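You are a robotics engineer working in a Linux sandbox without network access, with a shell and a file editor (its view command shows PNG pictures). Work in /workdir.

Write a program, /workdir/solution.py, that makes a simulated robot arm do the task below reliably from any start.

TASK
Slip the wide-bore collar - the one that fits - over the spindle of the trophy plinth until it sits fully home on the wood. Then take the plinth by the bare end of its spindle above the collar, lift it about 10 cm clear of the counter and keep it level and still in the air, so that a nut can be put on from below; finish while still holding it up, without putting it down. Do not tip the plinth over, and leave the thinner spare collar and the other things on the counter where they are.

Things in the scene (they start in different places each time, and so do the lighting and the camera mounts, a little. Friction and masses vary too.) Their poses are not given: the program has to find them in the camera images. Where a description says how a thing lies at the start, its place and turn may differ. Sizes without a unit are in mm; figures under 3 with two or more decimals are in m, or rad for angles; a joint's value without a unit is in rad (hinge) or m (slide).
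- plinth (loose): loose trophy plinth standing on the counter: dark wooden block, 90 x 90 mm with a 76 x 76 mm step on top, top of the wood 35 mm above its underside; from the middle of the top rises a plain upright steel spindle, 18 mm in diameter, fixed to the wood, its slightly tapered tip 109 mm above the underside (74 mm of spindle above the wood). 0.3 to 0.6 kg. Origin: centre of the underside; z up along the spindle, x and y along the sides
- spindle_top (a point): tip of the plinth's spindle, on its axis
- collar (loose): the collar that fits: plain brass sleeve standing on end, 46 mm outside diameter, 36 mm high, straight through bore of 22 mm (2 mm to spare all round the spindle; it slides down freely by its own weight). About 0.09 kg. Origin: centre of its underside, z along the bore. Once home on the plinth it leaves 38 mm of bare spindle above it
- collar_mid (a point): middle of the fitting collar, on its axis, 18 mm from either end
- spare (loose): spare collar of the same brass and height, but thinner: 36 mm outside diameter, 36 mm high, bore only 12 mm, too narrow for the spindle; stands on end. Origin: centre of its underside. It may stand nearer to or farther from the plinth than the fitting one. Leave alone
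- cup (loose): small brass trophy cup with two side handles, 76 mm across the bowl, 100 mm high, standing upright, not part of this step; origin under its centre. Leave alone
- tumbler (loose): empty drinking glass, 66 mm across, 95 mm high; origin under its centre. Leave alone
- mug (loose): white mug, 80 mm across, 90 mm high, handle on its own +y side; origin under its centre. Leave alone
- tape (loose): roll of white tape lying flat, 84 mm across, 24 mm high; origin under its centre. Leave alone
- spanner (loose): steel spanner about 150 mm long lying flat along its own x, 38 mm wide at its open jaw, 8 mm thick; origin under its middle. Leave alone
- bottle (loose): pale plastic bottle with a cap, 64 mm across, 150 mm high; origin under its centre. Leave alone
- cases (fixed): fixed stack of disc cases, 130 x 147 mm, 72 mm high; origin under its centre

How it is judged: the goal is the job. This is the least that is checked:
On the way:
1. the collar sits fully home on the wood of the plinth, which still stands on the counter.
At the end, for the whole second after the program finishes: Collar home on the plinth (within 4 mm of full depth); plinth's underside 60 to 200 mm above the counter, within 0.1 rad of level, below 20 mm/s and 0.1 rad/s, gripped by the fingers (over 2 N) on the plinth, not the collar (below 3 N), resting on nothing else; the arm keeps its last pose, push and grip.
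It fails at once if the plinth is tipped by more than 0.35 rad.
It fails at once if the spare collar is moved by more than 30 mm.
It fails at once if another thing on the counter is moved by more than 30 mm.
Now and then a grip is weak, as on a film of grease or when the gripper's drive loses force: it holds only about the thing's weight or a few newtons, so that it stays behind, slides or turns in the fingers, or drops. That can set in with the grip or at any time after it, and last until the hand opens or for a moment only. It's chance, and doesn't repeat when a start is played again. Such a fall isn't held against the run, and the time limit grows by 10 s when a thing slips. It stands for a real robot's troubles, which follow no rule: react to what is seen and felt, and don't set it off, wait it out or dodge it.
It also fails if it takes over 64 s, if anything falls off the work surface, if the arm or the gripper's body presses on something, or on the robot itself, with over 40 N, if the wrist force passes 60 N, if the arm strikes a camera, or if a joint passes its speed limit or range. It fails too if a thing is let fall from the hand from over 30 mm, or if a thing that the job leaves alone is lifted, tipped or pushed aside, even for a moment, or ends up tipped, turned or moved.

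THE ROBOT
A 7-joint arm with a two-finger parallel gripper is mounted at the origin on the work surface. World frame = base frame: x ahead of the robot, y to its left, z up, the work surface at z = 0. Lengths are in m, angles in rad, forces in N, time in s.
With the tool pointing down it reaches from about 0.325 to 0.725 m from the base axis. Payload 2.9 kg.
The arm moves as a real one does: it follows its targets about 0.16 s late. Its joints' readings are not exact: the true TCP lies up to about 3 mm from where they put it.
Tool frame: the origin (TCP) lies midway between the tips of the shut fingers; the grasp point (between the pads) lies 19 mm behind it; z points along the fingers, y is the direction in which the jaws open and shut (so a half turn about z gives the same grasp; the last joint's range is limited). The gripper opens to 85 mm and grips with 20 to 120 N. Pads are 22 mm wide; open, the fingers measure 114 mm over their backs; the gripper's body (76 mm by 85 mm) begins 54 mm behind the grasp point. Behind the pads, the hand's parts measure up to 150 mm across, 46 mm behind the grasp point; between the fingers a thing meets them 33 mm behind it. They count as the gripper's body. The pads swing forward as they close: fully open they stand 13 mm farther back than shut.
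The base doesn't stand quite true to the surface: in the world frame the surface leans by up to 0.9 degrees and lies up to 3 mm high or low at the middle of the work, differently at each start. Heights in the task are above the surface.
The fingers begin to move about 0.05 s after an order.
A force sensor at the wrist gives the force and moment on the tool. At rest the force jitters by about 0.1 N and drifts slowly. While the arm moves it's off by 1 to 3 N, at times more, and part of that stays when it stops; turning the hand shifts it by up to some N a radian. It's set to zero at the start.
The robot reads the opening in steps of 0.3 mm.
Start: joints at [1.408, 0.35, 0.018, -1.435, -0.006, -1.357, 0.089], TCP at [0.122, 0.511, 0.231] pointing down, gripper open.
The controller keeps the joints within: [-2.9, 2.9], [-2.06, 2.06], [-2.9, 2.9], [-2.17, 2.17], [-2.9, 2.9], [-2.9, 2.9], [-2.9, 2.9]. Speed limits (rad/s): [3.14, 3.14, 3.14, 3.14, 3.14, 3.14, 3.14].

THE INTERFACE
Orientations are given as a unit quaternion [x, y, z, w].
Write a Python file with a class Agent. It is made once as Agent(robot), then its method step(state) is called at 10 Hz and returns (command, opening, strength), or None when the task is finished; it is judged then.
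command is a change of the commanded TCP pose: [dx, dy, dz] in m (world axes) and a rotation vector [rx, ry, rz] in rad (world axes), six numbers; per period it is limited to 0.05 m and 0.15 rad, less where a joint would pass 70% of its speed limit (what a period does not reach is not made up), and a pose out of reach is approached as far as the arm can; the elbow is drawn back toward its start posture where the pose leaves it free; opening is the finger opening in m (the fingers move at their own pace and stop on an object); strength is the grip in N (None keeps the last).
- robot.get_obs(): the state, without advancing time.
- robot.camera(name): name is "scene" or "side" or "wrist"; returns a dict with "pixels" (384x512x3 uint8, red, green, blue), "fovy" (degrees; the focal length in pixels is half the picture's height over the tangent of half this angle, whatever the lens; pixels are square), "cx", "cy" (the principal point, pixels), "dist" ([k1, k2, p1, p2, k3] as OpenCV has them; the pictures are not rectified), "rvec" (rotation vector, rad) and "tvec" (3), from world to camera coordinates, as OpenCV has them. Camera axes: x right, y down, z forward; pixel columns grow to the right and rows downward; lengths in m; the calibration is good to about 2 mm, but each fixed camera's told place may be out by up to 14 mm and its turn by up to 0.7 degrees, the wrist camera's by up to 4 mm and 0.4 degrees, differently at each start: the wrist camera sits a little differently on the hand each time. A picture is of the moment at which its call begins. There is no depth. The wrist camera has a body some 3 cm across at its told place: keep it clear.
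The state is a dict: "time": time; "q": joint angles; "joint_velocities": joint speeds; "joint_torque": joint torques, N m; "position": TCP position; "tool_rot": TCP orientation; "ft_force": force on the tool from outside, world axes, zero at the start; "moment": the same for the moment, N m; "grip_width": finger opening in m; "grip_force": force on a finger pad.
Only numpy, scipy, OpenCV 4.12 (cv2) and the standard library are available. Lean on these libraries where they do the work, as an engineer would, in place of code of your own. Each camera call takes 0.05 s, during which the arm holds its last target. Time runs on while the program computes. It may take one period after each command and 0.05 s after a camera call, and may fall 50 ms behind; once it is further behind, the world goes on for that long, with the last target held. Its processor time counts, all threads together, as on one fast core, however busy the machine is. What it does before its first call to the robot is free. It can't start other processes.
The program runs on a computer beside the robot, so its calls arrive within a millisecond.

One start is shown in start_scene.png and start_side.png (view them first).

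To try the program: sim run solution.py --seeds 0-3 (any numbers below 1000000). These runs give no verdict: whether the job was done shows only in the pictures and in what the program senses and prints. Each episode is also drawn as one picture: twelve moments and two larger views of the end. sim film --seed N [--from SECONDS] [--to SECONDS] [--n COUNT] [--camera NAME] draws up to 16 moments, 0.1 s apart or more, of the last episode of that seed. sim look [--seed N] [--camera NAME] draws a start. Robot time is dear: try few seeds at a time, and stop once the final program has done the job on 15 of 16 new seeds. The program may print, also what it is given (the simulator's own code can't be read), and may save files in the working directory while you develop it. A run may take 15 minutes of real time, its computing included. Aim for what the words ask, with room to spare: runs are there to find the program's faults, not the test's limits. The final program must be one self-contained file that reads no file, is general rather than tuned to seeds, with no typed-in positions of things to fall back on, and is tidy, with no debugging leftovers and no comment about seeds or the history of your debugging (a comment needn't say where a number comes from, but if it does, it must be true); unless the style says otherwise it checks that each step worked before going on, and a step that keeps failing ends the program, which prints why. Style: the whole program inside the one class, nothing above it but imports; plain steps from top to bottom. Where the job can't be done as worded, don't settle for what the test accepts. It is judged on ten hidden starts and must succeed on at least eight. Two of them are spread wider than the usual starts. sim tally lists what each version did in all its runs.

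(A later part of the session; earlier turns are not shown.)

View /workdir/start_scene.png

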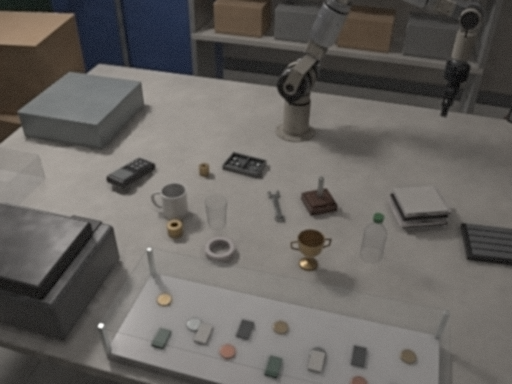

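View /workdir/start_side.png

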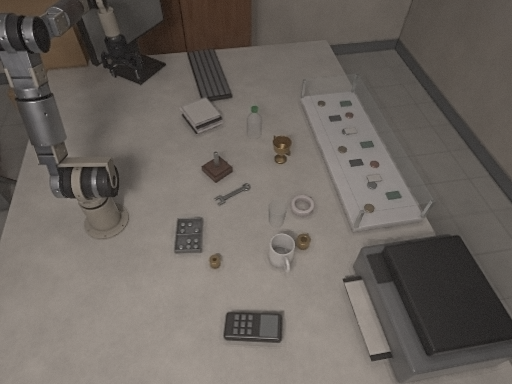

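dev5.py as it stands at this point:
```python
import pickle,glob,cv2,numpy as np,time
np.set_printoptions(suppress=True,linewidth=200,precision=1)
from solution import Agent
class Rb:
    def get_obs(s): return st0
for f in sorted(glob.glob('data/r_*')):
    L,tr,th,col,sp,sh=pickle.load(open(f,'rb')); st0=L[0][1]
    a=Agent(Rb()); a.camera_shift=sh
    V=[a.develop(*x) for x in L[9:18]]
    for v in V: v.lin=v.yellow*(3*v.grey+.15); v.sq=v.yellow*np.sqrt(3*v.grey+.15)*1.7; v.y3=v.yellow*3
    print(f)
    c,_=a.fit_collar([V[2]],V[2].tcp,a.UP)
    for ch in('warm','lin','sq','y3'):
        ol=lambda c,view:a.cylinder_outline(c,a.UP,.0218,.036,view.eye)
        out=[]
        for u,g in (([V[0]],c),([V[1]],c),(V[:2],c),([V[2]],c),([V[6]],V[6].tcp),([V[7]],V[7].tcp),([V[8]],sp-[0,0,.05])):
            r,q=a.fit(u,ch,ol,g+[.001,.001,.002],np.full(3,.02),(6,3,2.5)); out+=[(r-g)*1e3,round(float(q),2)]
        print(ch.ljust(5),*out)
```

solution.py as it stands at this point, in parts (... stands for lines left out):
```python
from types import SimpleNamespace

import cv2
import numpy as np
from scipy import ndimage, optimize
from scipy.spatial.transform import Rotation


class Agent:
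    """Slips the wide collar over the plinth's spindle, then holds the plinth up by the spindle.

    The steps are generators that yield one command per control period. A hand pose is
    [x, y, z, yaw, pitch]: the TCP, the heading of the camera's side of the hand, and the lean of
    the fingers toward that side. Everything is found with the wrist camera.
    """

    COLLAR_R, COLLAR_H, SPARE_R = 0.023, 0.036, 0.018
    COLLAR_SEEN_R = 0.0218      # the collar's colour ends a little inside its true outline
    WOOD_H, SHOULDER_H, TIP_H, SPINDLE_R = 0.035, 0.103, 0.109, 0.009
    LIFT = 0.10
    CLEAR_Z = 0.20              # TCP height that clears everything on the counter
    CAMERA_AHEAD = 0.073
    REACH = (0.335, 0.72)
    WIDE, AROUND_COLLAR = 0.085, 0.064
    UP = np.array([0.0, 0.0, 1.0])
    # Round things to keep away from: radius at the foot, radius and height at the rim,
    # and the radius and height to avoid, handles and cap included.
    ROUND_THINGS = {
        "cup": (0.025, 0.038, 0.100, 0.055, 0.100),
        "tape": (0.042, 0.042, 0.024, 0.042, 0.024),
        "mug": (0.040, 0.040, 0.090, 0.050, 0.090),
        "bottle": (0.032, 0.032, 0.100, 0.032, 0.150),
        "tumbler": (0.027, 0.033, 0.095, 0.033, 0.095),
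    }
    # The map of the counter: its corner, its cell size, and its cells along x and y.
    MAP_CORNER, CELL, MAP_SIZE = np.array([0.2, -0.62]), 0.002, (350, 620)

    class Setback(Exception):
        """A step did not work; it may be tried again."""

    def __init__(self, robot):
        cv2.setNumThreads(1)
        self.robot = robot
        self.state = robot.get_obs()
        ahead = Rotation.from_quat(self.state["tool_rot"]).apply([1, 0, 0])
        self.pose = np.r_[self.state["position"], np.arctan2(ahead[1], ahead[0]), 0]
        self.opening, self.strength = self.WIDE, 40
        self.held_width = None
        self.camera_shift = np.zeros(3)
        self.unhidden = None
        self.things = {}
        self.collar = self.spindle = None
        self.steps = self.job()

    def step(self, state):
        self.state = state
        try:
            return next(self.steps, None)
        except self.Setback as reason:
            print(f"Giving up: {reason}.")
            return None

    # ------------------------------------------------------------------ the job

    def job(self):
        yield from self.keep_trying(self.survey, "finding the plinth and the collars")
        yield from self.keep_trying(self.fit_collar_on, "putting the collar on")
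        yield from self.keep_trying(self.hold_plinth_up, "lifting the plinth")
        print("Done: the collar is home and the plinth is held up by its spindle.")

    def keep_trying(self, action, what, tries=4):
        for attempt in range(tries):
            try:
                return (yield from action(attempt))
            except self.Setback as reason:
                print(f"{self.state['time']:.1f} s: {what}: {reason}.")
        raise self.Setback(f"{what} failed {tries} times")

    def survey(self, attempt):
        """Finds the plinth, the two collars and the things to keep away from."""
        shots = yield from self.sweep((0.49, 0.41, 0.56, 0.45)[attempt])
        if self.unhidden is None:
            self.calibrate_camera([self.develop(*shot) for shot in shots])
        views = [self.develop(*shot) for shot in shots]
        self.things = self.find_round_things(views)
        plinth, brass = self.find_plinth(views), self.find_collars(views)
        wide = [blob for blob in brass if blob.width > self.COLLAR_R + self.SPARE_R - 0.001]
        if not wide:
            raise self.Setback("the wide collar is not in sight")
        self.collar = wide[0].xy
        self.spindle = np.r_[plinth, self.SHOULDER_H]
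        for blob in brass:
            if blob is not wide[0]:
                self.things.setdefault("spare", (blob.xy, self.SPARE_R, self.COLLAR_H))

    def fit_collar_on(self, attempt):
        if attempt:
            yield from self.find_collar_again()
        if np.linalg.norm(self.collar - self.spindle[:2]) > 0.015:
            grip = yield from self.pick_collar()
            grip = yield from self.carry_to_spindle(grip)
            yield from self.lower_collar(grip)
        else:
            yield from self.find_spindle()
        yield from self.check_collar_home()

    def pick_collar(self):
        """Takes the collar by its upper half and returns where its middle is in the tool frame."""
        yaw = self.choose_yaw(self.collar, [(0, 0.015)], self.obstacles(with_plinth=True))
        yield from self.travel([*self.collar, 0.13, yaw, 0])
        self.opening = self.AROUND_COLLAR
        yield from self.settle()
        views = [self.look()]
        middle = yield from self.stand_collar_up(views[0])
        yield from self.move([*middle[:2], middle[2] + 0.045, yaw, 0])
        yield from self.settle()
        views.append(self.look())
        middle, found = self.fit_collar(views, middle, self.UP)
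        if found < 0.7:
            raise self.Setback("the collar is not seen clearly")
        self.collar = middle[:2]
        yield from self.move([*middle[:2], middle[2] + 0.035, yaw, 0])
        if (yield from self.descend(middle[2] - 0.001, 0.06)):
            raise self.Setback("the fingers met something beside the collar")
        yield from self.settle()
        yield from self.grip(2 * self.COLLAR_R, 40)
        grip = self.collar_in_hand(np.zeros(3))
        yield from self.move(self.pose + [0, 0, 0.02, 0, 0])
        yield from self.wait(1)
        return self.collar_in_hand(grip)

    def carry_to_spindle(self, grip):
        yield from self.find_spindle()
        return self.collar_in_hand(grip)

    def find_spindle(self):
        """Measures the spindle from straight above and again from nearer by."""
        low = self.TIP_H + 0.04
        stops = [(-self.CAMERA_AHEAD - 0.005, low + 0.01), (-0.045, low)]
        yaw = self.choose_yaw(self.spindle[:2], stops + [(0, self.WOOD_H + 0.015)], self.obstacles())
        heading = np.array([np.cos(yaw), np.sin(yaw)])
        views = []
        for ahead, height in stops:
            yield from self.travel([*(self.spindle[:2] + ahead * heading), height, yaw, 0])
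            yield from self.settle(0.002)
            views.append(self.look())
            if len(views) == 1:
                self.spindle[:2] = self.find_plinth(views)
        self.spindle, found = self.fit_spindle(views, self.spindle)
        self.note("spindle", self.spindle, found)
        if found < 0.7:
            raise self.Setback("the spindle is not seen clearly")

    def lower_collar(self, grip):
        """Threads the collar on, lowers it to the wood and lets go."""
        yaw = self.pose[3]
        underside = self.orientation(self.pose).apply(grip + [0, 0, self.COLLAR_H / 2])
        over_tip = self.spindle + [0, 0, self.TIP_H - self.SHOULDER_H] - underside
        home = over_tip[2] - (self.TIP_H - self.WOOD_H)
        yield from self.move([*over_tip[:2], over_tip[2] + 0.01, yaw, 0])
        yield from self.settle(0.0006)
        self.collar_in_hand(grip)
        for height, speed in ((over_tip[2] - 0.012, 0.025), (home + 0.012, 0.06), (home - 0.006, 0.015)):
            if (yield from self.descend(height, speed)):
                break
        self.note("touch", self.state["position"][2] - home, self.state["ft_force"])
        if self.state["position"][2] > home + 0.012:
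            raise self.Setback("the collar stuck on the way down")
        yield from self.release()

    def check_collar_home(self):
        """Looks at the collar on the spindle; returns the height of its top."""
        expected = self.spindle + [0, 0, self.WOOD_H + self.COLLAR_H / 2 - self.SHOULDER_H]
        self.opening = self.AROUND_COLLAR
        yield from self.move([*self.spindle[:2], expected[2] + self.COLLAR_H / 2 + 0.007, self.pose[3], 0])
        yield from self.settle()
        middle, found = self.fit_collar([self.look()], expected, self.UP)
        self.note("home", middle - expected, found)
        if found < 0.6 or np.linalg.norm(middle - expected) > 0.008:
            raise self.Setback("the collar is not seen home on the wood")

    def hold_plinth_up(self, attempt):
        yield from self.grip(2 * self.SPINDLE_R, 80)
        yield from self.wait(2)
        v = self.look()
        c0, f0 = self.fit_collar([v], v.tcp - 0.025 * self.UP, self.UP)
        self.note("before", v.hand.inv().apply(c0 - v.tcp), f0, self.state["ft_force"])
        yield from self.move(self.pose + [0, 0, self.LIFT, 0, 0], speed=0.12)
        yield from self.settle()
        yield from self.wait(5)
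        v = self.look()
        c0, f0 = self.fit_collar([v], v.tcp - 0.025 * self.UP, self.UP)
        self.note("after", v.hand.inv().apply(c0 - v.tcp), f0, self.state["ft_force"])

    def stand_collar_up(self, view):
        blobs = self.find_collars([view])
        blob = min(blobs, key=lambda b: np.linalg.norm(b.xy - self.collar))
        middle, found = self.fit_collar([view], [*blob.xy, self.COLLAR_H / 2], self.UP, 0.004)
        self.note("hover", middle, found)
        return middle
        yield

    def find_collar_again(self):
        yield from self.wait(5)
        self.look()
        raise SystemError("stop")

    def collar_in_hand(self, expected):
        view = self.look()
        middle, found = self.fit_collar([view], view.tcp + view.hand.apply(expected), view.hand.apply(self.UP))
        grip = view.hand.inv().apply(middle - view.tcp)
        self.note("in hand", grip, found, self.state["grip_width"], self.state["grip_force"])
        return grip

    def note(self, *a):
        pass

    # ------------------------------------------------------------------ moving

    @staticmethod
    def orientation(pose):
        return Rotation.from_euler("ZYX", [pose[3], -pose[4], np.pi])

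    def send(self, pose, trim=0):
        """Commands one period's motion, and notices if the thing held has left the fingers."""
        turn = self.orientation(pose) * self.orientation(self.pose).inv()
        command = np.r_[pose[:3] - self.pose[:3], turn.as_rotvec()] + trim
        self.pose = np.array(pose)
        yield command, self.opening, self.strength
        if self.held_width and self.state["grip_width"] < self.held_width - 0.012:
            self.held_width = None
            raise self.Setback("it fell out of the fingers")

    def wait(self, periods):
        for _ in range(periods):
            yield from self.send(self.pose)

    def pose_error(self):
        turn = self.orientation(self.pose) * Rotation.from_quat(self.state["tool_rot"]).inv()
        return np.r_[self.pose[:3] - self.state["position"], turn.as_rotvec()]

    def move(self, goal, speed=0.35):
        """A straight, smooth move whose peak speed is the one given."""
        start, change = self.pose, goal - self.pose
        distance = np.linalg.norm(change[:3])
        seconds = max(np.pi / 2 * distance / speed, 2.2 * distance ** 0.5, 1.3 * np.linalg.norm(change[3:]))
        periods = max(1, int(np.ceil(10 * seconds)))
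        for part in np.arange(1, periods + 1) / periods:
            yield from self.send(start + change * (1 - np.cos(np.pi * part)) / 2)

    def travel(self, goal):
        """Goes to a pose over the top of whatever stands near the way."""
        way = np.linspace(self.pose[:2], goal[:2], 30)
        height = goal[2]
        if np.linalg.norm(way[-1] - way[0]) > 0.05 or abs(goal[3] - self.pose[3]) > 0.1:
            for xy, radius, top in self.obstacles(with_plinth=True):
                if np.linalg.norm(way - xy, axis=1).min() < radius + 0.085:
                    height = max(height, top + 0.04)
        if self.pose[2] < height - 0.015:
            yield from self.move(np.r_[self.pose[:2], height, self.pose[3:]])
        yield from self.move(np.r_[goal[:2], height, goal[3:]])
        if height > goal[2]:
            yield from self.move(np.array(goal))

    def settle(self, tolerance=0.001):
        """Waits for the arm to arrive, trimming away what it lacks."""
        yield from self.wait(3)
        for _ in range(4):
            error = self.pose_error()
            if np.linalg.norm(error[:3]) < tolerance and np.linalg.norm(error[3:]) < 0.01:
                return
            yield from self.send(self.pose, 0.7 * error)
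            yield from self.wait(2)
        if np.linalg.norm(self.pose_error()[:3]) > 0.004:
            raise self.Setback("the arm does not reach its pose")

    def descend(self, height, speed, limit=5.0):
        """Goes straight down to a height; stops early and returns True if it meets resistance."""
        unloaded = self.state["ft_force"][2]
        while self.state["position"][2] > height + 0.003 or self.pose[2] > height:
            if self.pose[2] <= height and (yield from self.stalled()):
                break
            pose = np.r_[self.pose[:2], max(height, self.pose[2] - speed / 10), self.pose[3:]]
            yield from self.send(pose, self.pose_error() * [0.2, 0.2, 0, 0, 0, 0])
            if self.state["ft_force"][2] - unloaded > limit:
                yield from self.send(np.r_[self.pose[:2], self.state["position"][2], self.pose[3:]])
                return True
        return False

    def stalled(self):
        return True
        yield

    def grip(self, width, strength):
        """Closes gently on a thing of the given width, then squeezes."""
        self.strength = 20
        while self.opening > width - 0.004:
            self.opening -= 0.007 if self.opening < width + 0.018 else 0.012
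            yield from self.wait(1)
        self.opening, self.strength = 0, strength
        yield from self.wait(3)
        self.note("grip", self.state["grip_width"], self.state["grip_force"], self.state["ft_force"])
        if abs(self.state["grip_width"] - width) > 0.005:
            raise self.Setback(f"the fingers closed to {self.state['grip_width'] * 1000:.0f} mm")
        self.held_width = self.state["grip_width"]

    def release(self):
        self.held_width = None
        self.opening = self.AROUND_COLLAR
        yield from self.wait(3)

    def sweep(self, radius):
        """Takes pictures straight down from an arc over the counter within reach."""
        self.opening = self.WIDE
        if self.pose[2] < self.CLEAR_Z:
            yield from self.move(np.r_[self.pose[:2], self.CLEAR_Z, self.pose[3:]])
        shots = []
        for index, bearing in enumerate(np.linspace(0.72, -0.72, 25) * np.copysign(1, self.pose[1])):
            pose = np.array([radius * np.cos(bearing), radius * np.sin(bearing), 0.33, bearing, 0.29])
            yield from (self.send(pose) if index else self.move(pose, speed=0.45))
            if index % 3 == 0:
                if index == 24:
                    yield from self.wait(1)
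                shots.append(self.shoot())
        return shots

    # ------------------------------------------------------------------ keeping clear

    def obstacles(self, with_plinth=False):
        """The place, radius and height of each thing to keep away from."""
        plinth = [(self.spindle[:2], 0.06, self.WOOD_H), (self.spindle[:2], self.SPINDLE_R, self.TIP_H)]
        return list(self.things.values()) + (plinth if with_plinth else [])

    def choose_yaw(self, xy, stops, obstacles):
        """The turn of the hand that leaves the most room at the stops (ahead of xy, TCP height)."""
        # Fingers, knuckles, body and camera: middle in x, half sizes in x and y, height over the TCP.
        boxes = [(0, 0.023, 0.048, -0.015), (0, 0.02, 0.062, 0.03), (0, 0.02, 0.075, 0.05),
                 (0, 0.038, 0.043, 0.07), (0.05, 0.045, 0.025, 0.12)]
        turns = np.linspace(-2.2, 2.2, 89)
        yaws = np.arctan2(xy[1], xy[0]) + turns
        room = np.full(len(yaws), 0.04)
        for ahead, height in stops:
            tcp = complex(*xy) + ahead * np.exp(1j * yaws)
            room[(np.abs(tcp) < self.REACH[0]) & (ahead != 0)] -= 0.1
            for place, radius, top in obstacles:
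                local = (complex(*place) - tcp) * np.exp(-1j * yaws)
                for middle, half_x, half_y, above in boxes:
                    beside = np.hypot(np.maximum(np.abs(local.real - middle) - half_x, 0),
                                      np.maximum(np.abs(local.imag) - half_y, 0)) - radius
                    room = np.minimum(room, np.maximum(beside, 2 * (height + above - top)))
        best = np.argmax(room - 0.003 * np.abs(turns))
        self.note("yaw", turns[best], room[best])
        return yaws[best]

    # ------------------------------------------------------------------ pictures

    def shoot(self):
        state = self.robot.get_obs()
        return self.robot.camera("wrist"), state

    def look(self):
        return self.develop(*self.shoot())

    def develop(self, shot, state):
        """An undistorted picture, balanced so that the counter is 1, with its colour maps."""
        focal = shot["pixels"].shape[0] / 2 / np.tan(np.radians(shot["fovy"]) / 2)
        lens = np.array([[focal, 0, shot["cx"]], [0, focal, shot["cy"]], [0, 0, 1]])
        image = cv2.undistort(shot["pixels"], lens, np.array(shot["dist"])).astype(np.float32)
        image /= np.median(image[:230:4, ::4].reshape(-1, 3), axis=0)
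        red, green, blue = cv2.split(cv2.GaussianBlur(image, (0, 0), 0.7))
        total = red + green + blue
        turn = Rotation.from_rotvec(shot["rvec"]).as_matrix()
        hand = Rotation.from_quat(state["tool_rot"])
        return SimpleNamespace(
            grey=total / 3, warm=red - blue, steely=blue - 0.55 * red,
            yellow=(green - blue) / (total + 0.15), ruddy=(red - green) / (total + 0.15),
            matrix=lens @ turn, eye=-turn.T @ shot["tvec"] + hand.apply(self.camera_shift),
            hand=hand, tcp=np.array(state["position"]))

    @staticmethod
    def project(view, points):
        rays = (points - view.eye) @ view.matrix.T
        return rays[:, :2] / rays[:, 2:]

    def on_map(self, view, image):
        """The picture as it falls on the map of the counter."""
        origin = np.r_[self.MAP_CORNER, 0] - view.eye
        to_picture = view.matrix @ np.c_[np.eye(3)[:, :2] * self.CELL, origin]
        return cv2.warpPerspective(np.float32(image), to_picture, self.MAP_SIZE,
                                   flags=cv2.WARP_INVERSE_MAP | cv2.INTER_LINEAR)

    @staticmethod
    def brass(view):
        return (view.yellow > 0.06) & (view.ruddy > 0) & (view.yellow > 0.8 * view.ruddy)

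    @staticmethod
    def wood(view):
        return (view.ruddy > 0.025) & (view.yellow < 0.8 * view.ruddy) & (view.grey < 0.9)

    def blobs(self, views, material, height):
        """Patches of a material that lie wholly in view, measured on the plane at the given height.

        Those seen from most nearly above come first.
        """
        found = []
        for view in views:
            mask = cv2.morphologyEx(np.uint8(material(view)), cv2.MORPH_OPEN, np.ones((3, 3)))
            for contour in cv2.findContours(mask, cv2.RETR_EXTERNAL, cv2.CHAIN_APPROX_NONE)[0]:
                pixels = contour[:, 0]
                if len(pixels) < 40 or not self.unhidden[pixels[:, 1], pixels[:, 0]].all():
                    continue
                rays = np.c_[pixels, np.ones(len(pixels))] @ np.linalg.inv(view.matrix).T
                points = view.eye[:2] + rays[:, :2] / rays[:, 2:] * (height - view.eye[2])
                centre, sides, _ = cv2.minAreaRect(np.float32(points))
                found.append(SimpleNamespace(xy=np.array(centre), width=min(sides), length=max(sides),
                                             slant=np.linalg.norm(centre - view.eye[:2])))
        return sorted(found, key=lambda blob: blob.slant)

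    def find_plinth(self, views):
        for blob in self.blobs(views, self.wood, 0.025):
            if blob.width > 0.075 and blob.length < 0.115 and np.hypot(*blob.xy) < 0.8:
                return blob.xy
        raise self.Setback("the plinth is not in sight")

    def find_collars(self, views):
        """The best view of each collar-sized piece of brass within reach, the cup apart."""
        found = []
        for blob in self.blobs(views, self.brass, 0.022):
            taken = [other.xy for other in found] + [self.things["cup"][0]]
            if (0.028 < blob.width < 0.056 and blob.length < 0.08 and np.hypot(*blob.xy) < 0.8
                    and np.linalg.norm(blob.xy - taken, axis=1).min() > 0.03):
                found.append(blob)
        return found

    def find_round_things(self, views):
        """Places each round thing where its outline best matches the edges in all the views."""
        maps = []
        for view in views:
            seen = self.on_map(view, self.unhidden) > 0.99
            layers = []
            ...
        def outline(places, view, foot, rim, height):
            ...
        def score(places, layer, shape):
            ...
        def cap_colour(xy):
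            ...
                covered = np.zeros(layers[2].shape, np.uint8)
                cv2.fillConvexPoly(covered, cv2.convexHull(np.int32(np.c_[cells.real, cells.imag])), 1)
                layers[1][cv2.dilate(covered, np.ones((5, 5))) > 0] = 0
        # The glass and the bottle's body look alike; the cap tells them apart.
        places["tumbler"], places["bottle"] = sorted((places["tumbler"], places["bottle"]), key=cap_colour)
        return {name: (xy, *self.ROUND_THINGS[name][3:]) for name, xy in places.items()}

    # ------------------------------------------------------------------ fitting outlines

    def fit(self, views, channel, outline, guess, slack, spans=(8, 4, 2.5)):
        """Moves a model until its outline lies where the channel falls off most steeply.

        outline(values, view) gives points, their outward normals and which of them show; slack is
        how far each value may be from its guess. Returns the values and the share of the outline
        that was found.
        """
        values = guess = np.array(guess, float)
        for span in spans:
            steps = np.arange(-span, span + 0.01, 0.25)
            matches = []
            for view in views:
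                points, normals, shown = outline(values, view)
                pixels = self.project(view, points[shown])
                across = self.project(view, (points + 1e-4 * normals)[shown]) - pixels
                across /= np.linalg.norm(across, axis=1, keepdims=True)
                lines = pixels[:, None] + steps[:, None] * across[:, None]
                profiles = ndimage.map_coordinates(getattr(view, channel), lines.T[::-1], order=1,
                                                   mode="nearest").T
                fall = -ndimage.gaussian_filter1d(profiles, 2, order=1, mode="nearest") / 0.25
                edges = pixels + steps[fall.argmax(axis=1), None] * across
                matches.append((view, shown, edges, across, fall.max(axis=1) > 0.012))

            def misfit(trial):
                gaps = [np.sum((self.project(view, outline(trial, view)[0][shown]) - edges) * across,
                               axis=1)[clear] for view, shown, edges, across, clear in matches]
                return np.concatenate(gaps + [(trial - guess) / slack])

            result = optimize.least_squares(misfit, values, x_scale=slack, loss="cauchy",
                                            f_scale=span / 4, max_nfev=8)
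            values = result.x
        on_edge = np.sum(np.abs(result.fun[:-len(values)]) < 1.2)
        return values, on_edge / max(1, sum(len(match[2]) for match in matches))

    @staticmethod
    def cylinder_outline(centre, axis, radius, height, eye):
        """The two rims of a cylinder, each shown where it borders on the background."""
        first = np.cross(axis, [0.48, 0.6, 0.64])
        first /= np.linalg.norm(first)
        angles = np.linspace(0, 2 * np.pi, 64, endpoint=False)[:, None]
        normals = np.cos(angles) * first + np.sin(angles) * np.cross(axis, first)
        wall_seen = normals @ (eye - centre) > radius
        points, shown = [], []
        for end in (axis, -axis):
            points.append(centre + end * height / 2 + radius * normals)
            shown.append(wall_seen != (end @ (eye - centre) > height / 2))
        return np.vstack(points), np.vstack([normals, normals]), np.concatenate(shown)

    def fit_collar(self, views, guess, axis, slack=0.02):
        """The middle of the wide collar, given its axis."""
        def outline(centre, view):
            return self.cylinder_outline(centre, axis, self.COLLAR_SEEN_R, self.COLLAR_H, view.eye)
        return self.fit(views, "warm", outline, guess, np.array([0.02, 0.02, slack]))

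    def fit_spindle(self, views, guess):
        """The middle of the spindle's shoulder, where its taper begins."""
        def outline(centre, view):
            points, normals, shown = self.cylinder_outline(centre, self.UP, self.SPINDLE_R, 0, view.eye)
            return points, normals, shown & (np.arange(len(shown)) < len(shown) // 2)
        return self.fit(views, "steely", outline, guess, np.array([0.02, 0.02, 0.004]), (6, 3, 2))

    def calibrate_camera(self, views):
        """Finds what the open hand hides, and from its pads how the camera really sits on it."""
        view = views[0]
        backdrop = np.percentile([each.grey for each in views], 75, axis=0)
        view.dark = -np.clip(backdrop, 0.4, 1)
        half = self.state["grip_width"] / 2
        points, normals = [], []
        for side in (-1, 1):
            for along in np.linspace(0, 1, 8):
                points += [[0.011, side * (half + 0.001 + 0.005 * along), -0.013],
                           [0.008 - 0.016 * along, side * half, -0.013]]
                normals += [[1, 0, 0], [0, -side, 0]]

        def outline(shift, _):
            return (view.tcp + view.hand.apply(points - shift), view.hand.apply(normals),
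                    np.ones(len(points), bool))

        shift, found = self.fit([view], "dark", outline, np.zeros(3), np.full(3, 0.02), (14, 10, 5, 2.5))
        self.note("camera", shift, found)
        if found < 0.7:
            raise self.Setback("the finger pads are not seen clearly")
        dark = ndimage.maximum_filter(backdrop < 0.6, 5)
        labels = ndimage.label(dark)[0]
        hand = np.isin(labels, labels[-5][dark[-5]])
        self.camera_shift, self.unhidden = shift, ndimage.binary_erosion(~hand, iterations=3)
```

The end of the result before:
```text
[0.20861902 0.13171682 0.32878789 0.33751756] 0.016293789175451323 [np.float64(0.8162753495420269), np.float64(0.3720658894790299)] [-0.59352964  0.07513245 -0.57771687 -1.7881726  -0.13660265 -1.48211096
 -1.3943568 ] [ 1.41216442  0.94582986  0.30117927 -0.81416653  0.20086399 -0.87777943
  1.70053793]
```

```bash
cd /workdir; cp solution.py v1.py; cat > build.py <<'E'
src=open('v1.py').read()
pictures=src[src.index("    # ------------------------------------------------------------------ pictures"):src.index("    # ------------------------------------------------------------------ fitting outlines")]
head='''from types import SimpleNamespace

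import cv2
import numpy as np
from scipy import ndimage, optimize
from scipy.spatial.transform import Rotation


class Agent:
    """Slips the wide collar over the plinth's spindle, then holds the plinth up by the spindle.

    The steps are generators that yield one command per control period. A hand pose is
    [x, y, z, yaw, pitch]: the TCP, the heading of the camera's side of the hand, and the lean of
    the fingers toward that side. Everything is found with the wrist camera.
    """

    COLLAR_R, COLLAR_H, BORE_R, SPARE_R = 0.023, 0.036, 0.011, 0.018
    COLLAR_SEEN_R = 0.0218      # the collar's colour ends a little inside its true outline
    WOOD_H, SHOULDER_H, TIP_H, SPINDLE_R = 0.035, 0.103, 0.109, 0.009
    LIFT = 0.10
    CLEAR_Z = 0.19              # a TCP height above everything on the counter
    CAMERA_AHEAD = 0.073
    WIDE, AROUND_COLLAR = 0.085, 0.064
    GRIP_DEPTH = 0.007          # how far the TCP goes below the collar's middle
    UP = np.array([0.0, 0.0, 1.0])
    # Fingers, knuckles, body and camera as boxes in the tool frame: x from, x to, half y, z from, z to.
    HAND = ((-0.013, 0.013, 0.047, -0.03, -0.004), (-0.02, 0.02, 0.062, -0.05, -0.03),
            (-0.02, 0.02, 0.075, -0.1, -0.05), (-0.04, 0.04, 0.043, -0.24, -0.073),
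            (0.04, 0.092, 0.02, -0.16, -0.122))
    # Round things to keep away from: radius at the foot, radius and height at the rim,
    # and the radius and height to avoid, handles and cap included.
    ROUND_THINGS = {
        "cup": (0.025, 0.038, 0.100, 0.055, 0.100),
        "tape": (0.042, 0.042, 0.024, 0.042, 0.024),
        "mug": (0.040, 0.040, 0.090, 0.050, 0.090),
        "bottle": (0.032, 0.032, 0.100, 0.032, 0.150),
        "tumbler": (0.027, 0.033, 0.095, 0.033, 0.095),
    }
    # The map of the counter: its corner, its cell size, and its cells along x and y.
    MAP_CORNER, CELL, MAP_SIZE = np.array([0.2, -0.62]), 0.002, (350, 620)

    class Setback(Exception):
        """A step did not work; it may be tried again."""

    def __init__(self, robot):
        cv2.setNumThreads(1)
        self.robot = robot
        self.state = robot.get_obs()
        ahead = Rotation.from_quat(self.state["tool_rot"]).apply([1, 0, 0])
        self.pose = np.r_[self.state["position"], np.arctan2(ahead[1], ahead[0]), 0]
        self.opening, self.strength = self.WIDE, 40
        self.held_width = None          # the opening on the thing held, if any
        self.camera_shift = np.zeros(3)
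        self.unhidden = None            # the pixels that the open hand does not cover
        self.things = {}                # name: place, radius and height of what to keep away from
        self.collar = None              # the wide collar's place, if known
        self.picked_at = None           # the hand's pose when it took the collar
        self.spindle = None             # the middle of the spindle's shoulder, below its taper
        self.steps = self.job()

    def step(self, state):
        self.state = state
        try:
            return next(self.steps, None)
        except self.Setback as reason:
            print(f"Giving up: {reason}.")
            return None

    # ------------------------------------------------------------------ the job

    def job(self):
        yield from self.keep_trying(self.survey, "finding the plinth and the collar")
        yield from self.keep_trying(self.put_collar_on, "putting the collar on")
        yield from self.keep_trying(self.hold_plinth_up, "lifting the plinth")
        print("Done: the collar is home and the plinth is held up by its spindle.")

    def keep_trying(self, action, what, tries=4):
        for attempt in range(tries):
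            try:
                return (yield from action(attempt))
            except self.Setback as reason:
                print(f"{self.state['time']:.1f} s, {what}: {reason}.")
        raise self.Setback(f"{what} failed {tries} times")

    def survey(self, attempt):
        """Finds the plinth, the two collars and the things to keep away from."""
        shots = yield from self.sweep((0.49, 0.41, 0.57, 0.45)[attempt])
        if self.unhidden is None:
            self.calibrate_camera([self.develop(*shot) for shot in shots])
        views = [self.develop(*shot) for shot in shots]
        if not self.things:
            self.things = self.find_round_things(views)
        self.spindle = np.r_[self.find_plinth(views), self.SHOULDER_H]
        collars = self.find_collars(views)
        if "spare" not in self.things:
            thin = [blob for blob in collars if blob.width < self.COLLAR_R + self.SPARE_R - 0.001]
            if thin:
                self.things["spare"] = (thin[0].xy, self.SPARE_R, self.COLLAR_H)
            collars = [blob for blob in collars if blob.width > self.COLLAR_R + self.SPARE_R - 0.001]
        if not collars:
            raise self.Setback("the wide collar is not in sight")
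        self.collar = collars[0].xy

    def put_collar_on(self, attempt):
        if self.held_width:
            yield from self.put_collar_back()
        elif attempt:
            yield from self.release()
        if self.collar is None:
            yield from self.keep_trying(self.survey, "finding the collar again", tries=2)
        if np.linalg.norm(self.collar - self.spindle[:2]) < 0.02:
            self.collar = None
            yield from self.measure_spindle()
        else:
            grip = yield from self.pick_collar()
            yield from self.measure_spindle()
            yield from self.thread_collar(self.collar_in_hand(grip))
        yield from self.check_collar_home()

    def pick_collar(self):
        """Takes the collar from above and returns where its middle is in the tool frame."""
        middle, axis = yield from self.hover_over_collar()
        if axis[2] < 0.5:
            yield from self.stand_collar_up(middle, axis)
            middle, axis = yield from self.hover_over_collar()
        yield from self.move([*middle[:2], middle[2] + 0.045, *self.pose[3:]])
        yield from self.settle(0.002)
        middle, found = self.fit_collar(self.look(), middle, self.UP)
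        self.note("near", middle, found)
        if found < 0.7:
            raise self.Setback("the collar is not seen standing on end")
        yield from self.move([*middle[:2], middle[2] + 0.035, *self.pose[3:]])
        yield from self.reach_down_and_grip(middle[2] - self.GRIP_DEPTH)
        self.picked_at = self.pose
        grip = self.collar_in_hand([0, 0, -self.GRIP_DEPTH])
        yield from self.move(self.pose + [0, 0, 0.02, 0, 0])
        yield from self.wait(1)
        if self.grip_is_weak():
            raise self.Setback("the grip has gone weak")
        return self.collar_in_hand(grip)

    def hover_over_collar(self):
        """Looks at the collar from above; returns its middle and its axis."""
        place, self.collar = self.collar, None
        yaw = self.roomiest_yaw(place, [(0, self.COLLAR_H / 2 - self.GRIP_DEPTH, 0)], self.obstacles())
        self.opening = self.AROUND_COLLAR
        yield from self.travel([*place, self.TIP_H + 0.025, yaw, 0])
        yield from self.wait(3)
        view = self.look()
        near = [blob.xy for blob in self.find_collars([view]) if np.linalg.norm(blob.xy - place) < 0.05]
        if not near:
            raise self.Setback("the collar is not where it was")
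        self.collar = near[0]
        middle, axis = self.find_collar_pose(view, near[0])
        return middle, axis

    def reach_down_and_grip(self, height):
        if (yield from self.descend((height, 0.06))):
            raise self.Setback("the fingers met something beside the collar")
        yield from self.settle()
        yield from self.grip(2 * self.COLLAR_R, 50)

    def stand_collar_up(self, middle, axis):
        """Takes a fallen collar with the hand leaning one way and sets it down leaning the other."""
        heading = np.arctan2(axis[1], axis[0])
        taking = self.roomiest([[*middle[:2], middle[2] - 0.004, heading + turn, pitch]
                                for turn in (-np.pi, 0, np.pi) for pitch in (-0.5, -0.3, 0.3, 0.5)],
                               self.obstacles())
        pitch = taking[4] - np.copysign(1.1, taking[4])
        yaw = self.roomiest_yaw(middle[:2], [(0, self.COLLAR_H / 2, pitch)], self.obstacles())
        self.note("stand", taking, yaw, pitch)
        yield from self.move(np.r_[self.pose[:2], self.CLEAR_Z, self.pose[3:]])
        yield from self.move(np.r_[taking[:2], self.CLEAR_Z, taking[3:]], speed=0.45)
        yield from self.move(taking + [0, 0, 0.05, 0, 0])
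        yield from self.reach_down_and_grip(taking[2])
        self.picked_at = np.r_[taking[:2], middle[2] - 0.004, yaw, pitch]
        yield from self.put_collar_back()

    def put_collar_back(self):
        """Sets the held collar down where it was taken, so that it can be taken afresh."""
        if np.abs(self.pose - self.picked_at)[[0, 1, 3, 4]].max() > 0.01:
            yield from self.move(np.r_[self.pose[:2], max(self.pose[2], self.TIP_H + 0.04), self.pose[3:]])
            yield from self.travel(np.r_[self.picked_at[:2], self.pose[2], self.picked_at[3:]])
            yield from self.move(self.picked_at + [0, 0, 0.04, 0, 0])
            yield from self.wait(2)
        yield from self.descend((self.picked_at[2], 0.04))
        yield from self.release()
        self.collar = self.picked_at[:2]

    def measure_spindle(self):
        """Measures the spindle from straight above and again from nearer by."""
        stops = [(-self.CAMERA_AHEAD - 0.005, self.TIP_H + 0.045, 0), (-0.045, self.TIP_H + 0.04, 0)]
        yaw = self.roomiest_yaw(self.spindle[:2], stops + [(0, self.WOOD_H + 0.01, 0)],
                                list(self.things.values()))
        heading = np.array([np.cos(yaw), np.sin(yaw)])
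        views = []
        for ahead, height, pitch in stops:
            yield from self.travel([*(self.spindle[:2] + ahead * heading), height, yaw, pitch])
            yield from self.wait(4)
            views.append(self.look())
            if len(views) == 1:
                self.spindle[:2] = self.find_plinth(views)
        spindle, found = self.fit_spindle(views, self.spindle)
        self.note("spindle", spindle, found, spindle - self.spindle)
        if found < 0.7:
            raise self.Setback("the spindle is not seen clearly")
        self.spindle = spindle

    def thread_collar(self, grip):
        """Lowers the collar over the spindle until it meets the wood, and lets go."""
        underside = self.orientation(self.pose).apply(grip + [0, 0, self.COLLAR_H / 2])
        on_tip = self.spindle + (self.TIP_H - self.SHOULDER_H) * self.UP - underside
        home = on_tip[2] - (self.TIP_H - self.WOOD_H)
        yield from self.move([*on_tip[:2], on_tip[2] + 0.014, *self.pose[3:]])
        yield from self.settle(0.0007)
        self.collar_in_hand(grip)
        touched = yield from self.descend((on_tip[2] - 0.012, 0.025), (home + 0.012, 0.06),
                                          (home - 0.004, 0.015))
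        self.note("touch", touched, self.state["position"][2] - home, self.state["ft_force"])
        if touched and self.state["position"][2] > home + 0.022:
            raise self.Setback("the collar stuck on the way down")
        yield from self.release()
        self.collar = None

    def check_collar_home(self):
        """Brings the open fingers beside the bare end of the spindle and looks at the collar."""
        home = self.spindle + (self.WOOD_H + self.COLLAR_H / 2 - self.SHOULDER_H) * self.UP
        height = home[2] + self.COLLAR_H / 2 + 0.007
        yield from self.move([*self.spindle[:2], max(height, self.pose[2]), *self.pose[3:]])
        if self.pose[2] > height and (yield from self.descend((height, 0.08))):
            raise self.Setback("the fingers met something beside the spindle")
        yield from self.settle()
        gap, found = self.fit_collar_on_spindle(self.look(), home)
        self.note("home", gap, found)
        if found < 0.5 or gap > 0.005:
            raise self.Setback("the collar is not seen home on the wood")

    def hold_plinth_up(self, attempt):
        if attempt:
            yield from self.put_plinth_down()
            yield from self.measure_spindle()
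            yield from self.check_collar_home()
        yield from self.grip(2 * self.SPINDLE_R, 80)
        self.picked_at = self.pose
        standing, unloaded = self.wood_extent(self.look()), self.state["ft_force"][2]
        for command in self.move(self.pose + [0, 0, self.LIFT, 0, 0], speed=0.12):
            yield command
            if self.grip_is_weak():
                raise self.Setback("the grip has gone weak")
        yield from self.settle(0.002)
        arrived = self.wood_extent(self.look())
        yield from self.wait(3)
        hanging = self.wood_extent(self.look())
        weight = unloaded - self.state["ft_force"][2]
        self.note("lifted", weight, hanging - standing, hanging - arrived, self.state["grip_force"])
        if self.grip_is_weak() or weight < 1.0:
            raise self.Setback("the plinth does not hang firmly in the fingers")
        if np.percentile(np.abs(hanging - standing), 80) > 3 or np.median(np.abs(hanging - arrived)) > 1.2:
            raise self.Setback("the plinth has moved in the fingers")

    def put_plinth_down(self):
        if self.held_width:
            yield from self.descend((self.picked_at[2] + 0.03, 0.12), (self.picked_at[2], 0.04), limit=7)
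        yield from self.release()

    # ------------------------------------------------------------------ moving

    @staticmethod
    def orientation(pose):
        return Rotation.from_euler("ZYX", [pose[3], -pose[4], np.pi])

    def send(self, pose, trim=0):
        """Commands one period's motion, and notices if the thing held has left the fingers."""
        turn = self.orientation(pose) * self.orientation(self.pose).inv()
        command = np.r_[pose[:3] - self.pose[:3], turn.as_rotvec()] + trim
        self.pose = np.array(pose)
        yield command, self.opening, self.strength
        if self.held_width and self.state["grip_width"] < self.held_width - 0.009:
            self.held_width = None
            if self.pose[2] > 0.05:
                self.collar = None
            raise self.Setback("it has slipped out of the fingers")

    def wait(self, periods):
        for _ in range(periods):
            yield from self.send(self.pose)

    def move(self, goal, speed=0.35):
        """A straight, smooth move that stays below the given speed."""
        start, change = self.pose, goal - self.pose
        distance = np.linalg.norm(change[:3])
        seconds = max(np.pi / 2 * distance / speed, 2.2 * distance ** 0.5, 1.3 * np.linalg.norm(change[3:]))
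        periods = int(np.ceil(10 * seconds))
        for period in range(1, periods + 1):
            yield from self.send(start + change * (1 - np.cos(np.pi * period / periods)) / 2)

    def travel(self, goal):
        """Goes to a pose over the top of whatever stands near the way."""
        way = np.linspace(self.pose[:2], goal[:2], 30)
        height = goal[2]
        if np.linalg.norm(way[-1] - way[0]) > 0.05 or np.abs(goal[3:] - self.pose[3:]).max() > 0.1:
            for place, radius, top in self.obstacles():
                if np.linalg.norm(way - place, axis=1).min() < radius + 0.085:
                    height = max(height, top + 0.04)
        if self.pose[2] < height - 0.008:
            yield from self.move(np.r_[self.pose[:2], height, self.pose[3:]])
        yield from self.move(np.r_[goal[:2], height, goal[3:]])
        yield from self.move(np.array(goal))

    def settle(self, tolerance=0.001):
        """Waits for the arm to come to rest, and trims away what it then lacks of its pose."""
        yield from self.wait(1)
        for _ in range(8):
            before = self.state["position"]
            yield from self.wait(1)
            turn = self.orientation(self.pose) * Rotation.from_quat(self.state["tool_rot"]).inv()
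            error = np.r_[self.pose[:3] - self.state["position"], turn.as_rotvec()]
            moved = np.linalg.norm(self.state["position"] - before)
            if np.linalg.norm(error[:3]) < tolerance and moved < tolerance:
                return
            if moved < 0.0004:
                yield from self.send(self.pose, 0.8 * error)
                yield from self.wait(2)
        if np.linalg.norm(self.pose[:3] - self.state["position"]) > 0.004:
            raise self.Setback("the arm does not reach its pose")

    def descend(self, *legs, limit=5.0):
        """Goes straight down by legs of (height, speed); returns True if resistance stopped it."""
        heights = [self.pose[2]]
        for height, speed in legs:
            while heights[-1] > height:
                heights.append(max(height, heights[-1] - speed / 10))
        unloaded = self.state["ft_force"][2]
        for height in heights[1:] + heights[-1:] * 2:
            yield from self.send(np.r_[self.pose[:2], height, self.pose[3:]])
            if self.state["ft_force"][2] - unloaded > limit:
                yield from self.send(np.r_[self.pose[:2], self.state["position"][2], self.pose[3:]])
                return True
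        return False

    def sweep(self, radius):
        """Takes pictures straight down from an arc over the counter within reach."""
        yield from self.move(np.r_[self.pose[:2], max(self.pose[2], self.CLEAR_Z), self.pose[3:]])
        self.opening = self.WIDE
        shots = []
        for index, bearing in enumerate(np.linspace(0.72, -0.72, 25) * np.copysign(1, self.pose[1])):
            pose = np.array([radius * np.cos(bearing), radius * np.sin(bearing), 0.33, bearing, 0.29])
            yield from (self.send(pose) if index else self.move(pose, speed=0.45))
            if index % 3 == 0:
                shots.append(self.shoot())
        return shots

    # ------------------------------------------------------------------ gripping

    def grip(self, width, strength):
        """Closes gently on a thing of the given width and squeezes; starts afresh if that is weak."""
        for _ in range(3):
            self.strength = 20
            while self.opening > width - 0.004:
                self.opening -= 0.007 if self.opening < width + 0.018 else 0.012
                yield from self.wait(1)
            self.opening, self.strength = 0, strength
            yield from self.wait(3)
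            closed_to = self.state["grip_width"]
            self.note("grip", closed_to, self.state["grip_force"], self.state["ft_force"])
            if abs(closed_to - width) > 0.005:
                raise self.Setback(f"the fingers closed to {closed_to * 1000:.0f} mm")
            if not self.grip_is_weak():
                self.held_width = closed_to
                return
            yield from self.release()
        raise self.Setback("the grip stays weak")

    def grip_is_weak(self):
        return self.state["grip_force"] < 0.5 * self.strength

    def release(self):
        self.held_width = None
        self.opening = self.AROUND_COLLAR
        yield from self.wait(3)
        for _ in range(10):
            if self.state["grip_width"] > self.opening - 0.003:
                return
            yield from self.wait(1)
        raise self.Setback("the fingers do not open")

    def collar_in_hand(self, expected):
        """Where the held collar's middle is in the tool frame, if it is still straight and well held."""
        view = self.look()
        middle, tilt, found = self.fit_held_collar(view, view.tcp + view.hand.apply(expected))
        grip = view.hand.inv().apply(middle - view.tcp)
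        self.note("in hand", grip, tilt, found, self.state["grip_width"], self.state["grip_force"])
        if found < 0.5 or abs(tilt) > 0.12 or np.linalg.norm(grip - expected) > 0.01:
            raise self.Setback("the collar has moved in the fingers")
        return grip

    # ------------------------------------------------------------------ keeping clear

    def obstacles(self):
        """The place, radius and height of each thing to keep away from, the plinth included."""
        return [*self.things.values(), (self.spindle[:2], 0.06, self.WOOD_H),
                (self.spindle[:2], self.SPINDLE_R, self.TIP_H)]

    def room(self, poses, obstacles):
        """For each pose, the gap between the hand and the obstacles, less what makes it awkward."""
        poses = np.array(poses)
        corners = [np.mgrid[x0:x1:4j, -y:y:7j, z0:z1:4j].reshape(3, -1) for x0, x1, y, z0, z1 in self.HAND]
        turns = Rotation.from_euler("ZYX", np.c_[poses[:, 3], -poses[:, 4], np.full(len(poses), np.pi)])
        x, y, z = (turns.as_matrix() @ np.hstack(corners) + poses[:, :3, None]).transpose(1, 0, 2)
        room = np.full(len(poses), 0.04)
        for place, radius, top in obstacles:
            gaps = np.maximum(np.hypot(x - place[0], y - place[1]) - radius, 2 * (z - top))
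            room = np.minimum(room, gaps.min(axis=1))
        wrist = np.linalg.norm((poses[:, :3] + turns.apply([0, 0, -0.25]))[:, :2], axis=1)
        out_of_reach = np.maximum(0, np.abs(wrist - 0.535) - 0.18)
        twist = np.abs(poses[:, 3] - np.arctan2(poses[:, 1], poses[:, 0]))
        return room - 2 * out_of_reach - 0.003 * twist - (twist > 2.3)

    def roomiest(self, poses, obstacles):
        return np.array(poses[np.argmax(self.room(poses, obstacles))])

    def roomiest_yaw(self, place, stops, obstacles):
        """The yaw that leaves the most room at all the stops: (distance ahead, height, pitch)."""
        yaws = np.arctan2(place[1], place[0]) + np.linspace(-2.2, 2.2, 45)
        room = np.min([self.room([[place[0] + ahead * np.cos(yaw), place[1] + ahead * np.sin(yaw),
                                   height, yaw, pitch] for yaw in yaws], obstacles)
                       for ahead, height, pitch in stops], axis=0)
        self.note("yaw", yaws[np.argmax(room)] - yaws[22], room.max())
        return yaws[np.argmax(room)]

    def note(self, *a):
        pass

'''
pictures=pictures.replace('''        """The best view of each collar-sized piece of brass within reach, the cup apart."""
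        found = []
        for blob in self.blobs(views, self.brass, 0.022):
            taken = [other.xy for other in found] + [self.things["cup"][0]]
            if (0.028 < blob.width < 0.056 and blob.length < 0.08 and np.hypot(*blob.xy) < 0.8
                    and np.linalg.norm(blob.xy - taken, axis=1).min() > 0.03):
                found.append(blob)
        return found
''','''        """The best view of each collar-sized piece of brass within reach that is not yet accounted for."""
        found, taken = [], [self.things[name][0] for name in ("cup", "spare") if name in self.things]
        for blob in self.blobs(views, self.brass, 0.022):
            if (0.028 < blob.width < 0.06 and blob.length < 0.08 and np.hypot(*blob.xy) < 0.78
                    and np.linalg.norm(blob.xy - taken, axis=1).min() > 0.03):
                found.append(blob)
                taken.append(blob.xy)
        return found

    def wood_extent(self, view):
        """How far, in pixels, the wood ahead of the fingers reaches in each of several directions."""
        mask = cv2.morphologyEx(np.uint8(self.wood(view)), cv2.MORPH_OPEN, np.ones((5, 5)))
        mask[int(self.project(view, view.tcp[None] + view.hand.apply([0.018, 0, 0]))[0, 1]):] = 0
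        labels, count = ndimage.label(mask)
        if not count:
            raise self.Setback("the plinth is not in sight")
        rows, columns = np.nonzero(labels == np.bincount(labels.ravel())[1:].argmax() + 1)
        angles = np.linspace(0, np.pi, 13)[:, None]
        return (columns * np.cos(angles) - rows * np.sin(angles)).max(axis=1)
''')
tail='''    # ------------------------------------------------------------------ fitting outlines

    def fit(self, parts, guess, slack, spans=(8, 4, 2.5)):
        """Moves a model until its outlines lie on edges in the pictures.

        Each part is (view, image, outline, falling). outline(values) gives points, their outward
        normals and which of them show; falling says that the image must get darker outward. slack
        is how far each value may be from its guess, spans how many pixels each round searches.
        Returns the values and the share of the outlines that was found.
        """
        values = guess = np.array(guess, float)
        for span in spans:
            steps = np.arange(-span, span + 0.01, 0.25)
            matches = []
            for view, image, outline, falling in parts:
                points, normals, shown = outline(values)
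                pixels = self.project(view, points[shown])
                across = self.project(view, (points + 1e-4 * normals)[shown]) - pixels
                across /= np.linalg.norm(across, axis=1, keepdims=True)
                lines = pixels[:, None] + steps[:, None] * across[:, None]
                profiles = ndimage.map_coordinates(image, lines.T[::-1], order=1, mode="nearest").T
                slope = ndimage.gaussian_filter1d(profiles, 2, order=1, mode="nearest") / 0.25
                steep = -slope if falling else np.abs(slope)
                edges = pixels + steps[steep.argmax(axis=1), None] * across
                matches.append((view, outline, shown, edges, across, steep.max(axis=1) > 0.012))

            def misfit(trial):
                gaps = [np.sum((self.project(view, outline(trial)[0][shown]) - edges) * across, axis=1)[clear]
                        for view, outline, shown, edges, across, clear in matches]
                return np.concatenate(gaps + [(trial - guess) / slack])

            result = optimize.least_squares(misfit, values, x_scale=slack, loss="cauchy",
                                            f_scale=span / 4, max_nfev=8)
            values = result.x
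        on_edge = np.sum(np.abs(result.fun[:-len(values)]) < 1.2)
        return values, on_edge / max(1, sum(len(match[3]) for match in matches))

    @staticmethod
    def ring(centre, axis, radius, eye):
        """Points and normals of a circle, and where a wall through it would face the eye."""
        first = np.cross(axis, [0.48, 0.6, 0.64])
        first /= np.linalg.norm(first)
        angles = np.linspace(0, 2 * np.pi, 48, endpoint=False)[:, None]
        normals = np.cos(angles) * first + np.sin(angles) * np.cross(axis, first)
        return centre + radius * normals, normals, normals @ (eye - centre) > radius

    def collar_outline(self, middle, axis, eye):
        """The collar's two rims and its wall, each shown where it borders on the background."""
        points, normals, facing = self.ring(middle, axis, self.COLLAR_SEEN_R, eye)
        half = self.COLLAR_H / 2
        along = np.linspace(-half, half, 6)
        grazing = facing != np.roll(facing, 1)
        shown = [facing != (-axis @ (eye - middle) > half), *[grazing] * 4,
                 facing != (axis @ (eye - middle) > half)]
        return np.vstack([points + d * axis for d in along]), np.tile(normals, (6, 1)), np.hstack(shown)

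    def fit_collar(self, view, guess, axis, height_slack=0.02):
        """The middle of the collar, given its axis."""
        part = (view, view.warm, lambda middle: self.collar_outline(middle, axis, view.eye), True)
        return self.fit([part], guess, np.array([0.02, 0.02, height_slack]))

    def find_collar_pose(self, view, place):
        """The collar's middle and axis: standing or fallen, on the counter or on the plinth's wood."""
        floor = self.WOOD_H if np.linalg.norm(place - self.spindle[:2]) < 0.055 else 0
        place = view.eye[:2] + (place - view.eye[:2]) * (1 - floor / view.eye[2])
        standing, found = self.fit_collar(view, [*place, floor + self.COLLAR_H / 2], self.UP, 0.0005)
        self.note("hover", standing, found)
        if found > 0.8:
            return standing, self.UP

        def level(heading):
            return np.array([np.cos(heading), np.sin(heading), 0])

        part = (view, view.warm, lambda v: self.collar_outline(v[:3], level(v[3]), view.eye), True)
        fallen, found_fallen = max((self.fit([part], [*place, floor + self.COLLAR_R, heading],
                                             np.array([0.02, 0.02, 0.0005, 0.5]))
                                    for heading in np.arange(8) * np.pi / 8), key=lambda fit: fit[1])
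        self.note("fallen", fallen, found_fallen)
        if found_fallen > max(0.7, found + 0.1):
            return fallen[:3], level(fallen[3])
        return standing, self.UP

    def fit_held_collar(self, view, guess):
        """The middle of the held collar and how far it has turned between the pads."""
        back, ahead = view.hand.apply([[0, 0, -1], [1, 0, 0]])

        def axis(values):
            return np.cos(values[3]) * back + np.sin(values[3]) * ahead

        def rims(values):
            top = values[:3] + axis(values) * self.COLLAR_H / 2
            points, normals, facing = self.ring(top, axis(values), self.COLLAR_SEEN_R, view.eye)
            return (np.vstack([points, top + self.BORE_R * normals]), np.vstack([normals, normals]),
                    np.r_[facing, np.ones(len(facing), bool)])

        parts = [(view, view.warm, lambda v: self.collar_outline(v[:3], axis(v), view.eye), True),
                 (view, view.grey, rims, False)]
        values, found = self.fit(parts, [*guess, 0], np.array([0.02, 0.02, 0.02, 0.3]))
        return values[:3], values[3], found

    def fit_collar_on_spindle(self, view, home):
        """How far the collar stands above its home, from the part of its top rim that shows."""
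        def rim(middle):
            points, normals, facing = self.ring(middle + self.COLLAR_H / 2 * self.UP, self.UP,
                                                self.COLLAR_SEEN_R, view.eye)
            return points, normals, normals @ view.hand.apply([1, 0, 0]) > -0.7

        middle, found = self.fit([(view, view.grey, rim, False), (view, view.warm, rim, True)], home,
                                 np.array([0.002, 0.002, 0.02]), (5, 3, 2))
        return middle[2] - home[2], found

    def fit_spindle(self, views, guess):
        """The middle of the spindle's shoulder."""
        def shoulder(view):
            def outline(centre):
                points, normals, facing = self.ring(centre, self.UP, self.SPINDLE_R, view.eye)
                return points, normals, ~facing
            return view, view.steely, outline, True

        return self.fit([shoulder(view) for view in views], guess, np.array([0.02, 0.02, 0.004]), (6, 3, 2))

    def calibrate_camera(self, views):
        """Finds from the tips of the open pads how the camera really sits, and what the hand hides."""
        view, half = views[0], self.state["grip_width"] / 2
        backdrop = np.percentile([each.grey for each in views], 75, axis=0)
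        points, normals = [], []
        for side in (-1, 1):
            for along in np.linspace(0, 1, 8):
                points += [[0.011, side * (half + 0.001 + 0.005 * along), -0.013],
                           [0.008 - 0.016 * along, side * half, -0.013]]
                normals += [[1, 0, 0], [0, -side, 0]]

        def pads(shift):
            return (view.tcp + view.hand.apply(points - shift), view.hand.apply(normals),
                    np.ones(len(points), bool))

        shift, found = self.fit([(view, -np.clip(backdrop, 0.4, 1), pads, True)], np.zeros(3),
                                np.full(3, 0.02), (14, 10, 5, 2.5))
        self.note("camera", shift, found)
        if found < 0.7:
            raise self.Setback("the finger pads are not seen clearly")
        dark = ndimage.maximum_filter(backdrop < 0.6, 5)
        labels = ndimage.label(dark)[0]
        hand = np.isin(labels, labels[-5][dark[-5]])
        self.camera_shift, self.unhidden = shift, ndimage.binary_erosion(~hand, iterations=3)
'''
open('solution.py','w').write(head+pictures+tail)
E
python3 build.py; cat > dev5.py <<'E'
import pickle,glob,cv2,numpy as np,time
np.set_printoptions(suppress=True,linewidth=200,precision=3)
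from solution import Agent
class Rb:
    def get_obs(s): return st0
Agent.note=lambda s,*a:print('  ',*a)
for f in sorted(glob.glob('data/r_*')):
    L,tr,th,col,sp,sh=pickle.load(open(f,'rb')); st0=L[0][1]
    a=Agent(Rb()); a.calibrate_camera([a.develop(*x) for x in L[:9]]); a.spindle=sp; a.things=th
    V=[a.develop(*x) for x in L[9:]]
    print(f,col)
    t=time.time(); m,ax=a.find_collar_pose(V[0],a.find_collars([V[0]])[0].xy); print(time.time()-t)
    print(a.fit_collar(V[1],m,a.UP))
    for v in V[2:8]:
        t=time.time();m,ti,fo=a.fit_held_collar(v,v.tcp); print(v.hand.inv().apply(m-v.tcp)*1e3,round(ti,3),round(fo,2),round(time.time()-t,3), v.hand.inv().apply(a.fit_collar(v,v.tcp,a.UP)[0]-v.tcp)*1e3)
    for dz in (0,-.008,-.015): print('home',a.fit_collar_on_spindle(V[8],sp-[0,0,.05-dz]))
    if len(V)>10: print(a.wood_extent(V[10])-a.wood_extent(V[9]))
    t=time.time();a.roomiest_yaw(col,[(0,.011,0)],a.obstacles());print(time.time()-t)
E
python3 dev5.py
```

```text
   camera [0.001 0.001 0.002] 1.0
data/r_15127220.pkl [ 0.561 -0.384]
   hover [ 0.561 -0.384  0.014] 0.8214285714285714
0.035395145416259766
(array([ 0.561, -0.384,  0.013]), np.float64(0.9107142857142857))
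[-0.063 -0.079 -0.437] 0.002 0.81 0.04 [-0.248  0.039 -0.173]
[-0.003 -0.082 -0.386] 0.004 0.75 0.045 [-0.1    0.037 -0.28 ]
[ 0.326 -0.063  5.209] -0.006 0.73 0.044 [0.367 0.033 5.131]
[ 0.401 -0.02   5.124] -0.007 0.74 0.045 [0.392 0.006 5.131]
[ 0.29  -0.04   5.309] -0.008 0.73 0.04 [0.316 0.049 5.286]
[-0.43  -0.062  6.045] 0.01 0.72 0.045 [-0.73   0.008  6.545]
home (np.float64(-0.0015891664917812853), np.float64(0.9166666666666666))
home (np.float64(0.006436132845554068), np.float64(0.9166666666666666))
home (np.float64(0.01358901747361807), np.float64(0.8055555555555556))
   yaw 1.1 0.024745114319884087
0.004477500915527344
   camera [ 0.004  0.003 -0.001] 1.0
data/r_15130858.pkl [ 0.581 -0.192]
   hover [ 0.577 -0.186 -0.003] 0.6785714285714286
   fallen [ 0.568 -0.176 -0.036  2.278] 0.6785714285714286
0.27554941177368164
(array([ 0.582, -0.193,  0.016]), np.float64(0.9464285714285714))
[ 0.438  0.035 -3.07 ] -0.008 0.68 0.044 [ 0.488  0.011 -2.903]
[ 0.556  0.058 -3.042] -0.013 0.69 0.044 [ 0.523  0.037 -2.785]
[ 1.24   0.007 -3.701] 0.023 0.91 0.04 [ 0.714 -0.076 -2.824]
[ 1.248  0.053 -3.774] 0.023 0.94 0.039 [ 0.75  -0.066 -2.891]
[ 1.259  0.059 -3.783] 0.023 0.93 0.038 [ 0.733 -0.033 -2.84 ]
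[ 0.886 -0.006 -3.327] 0.03 0.88 0.036 [ 0.449 -0.077 -2.462]
home (np.float64(0.002324811002226229), np.float64(0.75))
home (np.float64(0.010337413640629622), np.float64(0.7638888888888888))
home (np.float64(0.01720353129074284), np.float64(0.75))
[ 1.     0.966  0.866  0.707  0.5    0.259  0.     0.    -0.134 -0.707 -0.732 -0.966 -1.   ]
   yaw -0.40000000000000013 0.011040703703751167
0.003992795944213867
   camera [0.002 0.002 0.001] 0.96875
data/r_15131539.pkl [ 0.483 -0.242]
   hover [ 0.483 -0.242  0.018] 0.8392857142857143
0.023842573165893555
(array([ 0.483, -0.242,  0.017]), np.float64(0.9285714285714286))
[-0.03   0.093 -1.493] 0.019 0.84 0.037 [-0.471  0.158 -0.686]
[-0.016  0.097 -1.495] 0.015 0.87 0.037 [-0.491  0.093 -0.621]
[ 0.106  0.139 -1.366] 0.017 0.85 0.043 [-0.034  0.171 -0.93 ]
[-0.021  0.086 -1.149] 0.008 0.81 0.05 [-0.233  0.085 -0.761]
[-0.317  0.077 -0.657] -0.006 0.84 0.049 [-0.252  0.089 -0.707]
[-0.649  0.101 -0.69 ] 0.036 0.82 0.036 [-1.143  0.006  0.267]
home (np.float64(0.0019987745457170775), np.float64(0.8611111111111112))
home (np.float64(0.010280889804265017), np.float64(0.8611111111111112))
home (np.float64(0.016484754646362634), np.float64(0.9305555555555556))
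   yaw 0.20000000000000018 0.0394
0.0039751529693603516
   camera [ 0.001  0.001 -0.002] 1.0
data/r_15135901.pkl [ 0.625 -0.339]
   hover [ 0.625 -0.338  0.018] 0.8035714285714286
0.026813507080078125
(array([ 0.625, -0.339,  0.018]), np.float64(0.9464285714285714))
[ 0.701 -0.164 -1.615] 0.017 0.9 0.031 [ 0.238 -0.276 -0.698]
[ 1.22  -0.14   1.003] 0.011 0.9 0.039 [ 0.867 -0.104  1.832]
[0.553 0.262 1.474] -0.023 0.66 0.048 [0.634 0.09  1.755]
[0.395 0.065 1.901] -0.023 0.64 0.043 [ 0.638 -0.025  1.725]
[0.354 0.027 1.957] -0.024 0.65 0.044 [ 0.644 -0.043  1.695]
[0.139 0.114 2.256] -0.018 0.62 0.041 [0.232 0.079 2.35 ]
home (np.float64(-0.0021077904882187484), np.float64(0.9166666666666666))
home (np.float64(0.005822739826418448), np.float64(0.9305555555555556))
home (np.float64(0.01282053537683292), np.float64(0.9027777777777778))
[ 1.     0.707  0.366  0.     0.366  1.155  2.     2.57   0.964 -0.707 -0.634 -0.259  0.   ]
   yaw 1.5 0.028996919305635586
0.004159688949584961
```

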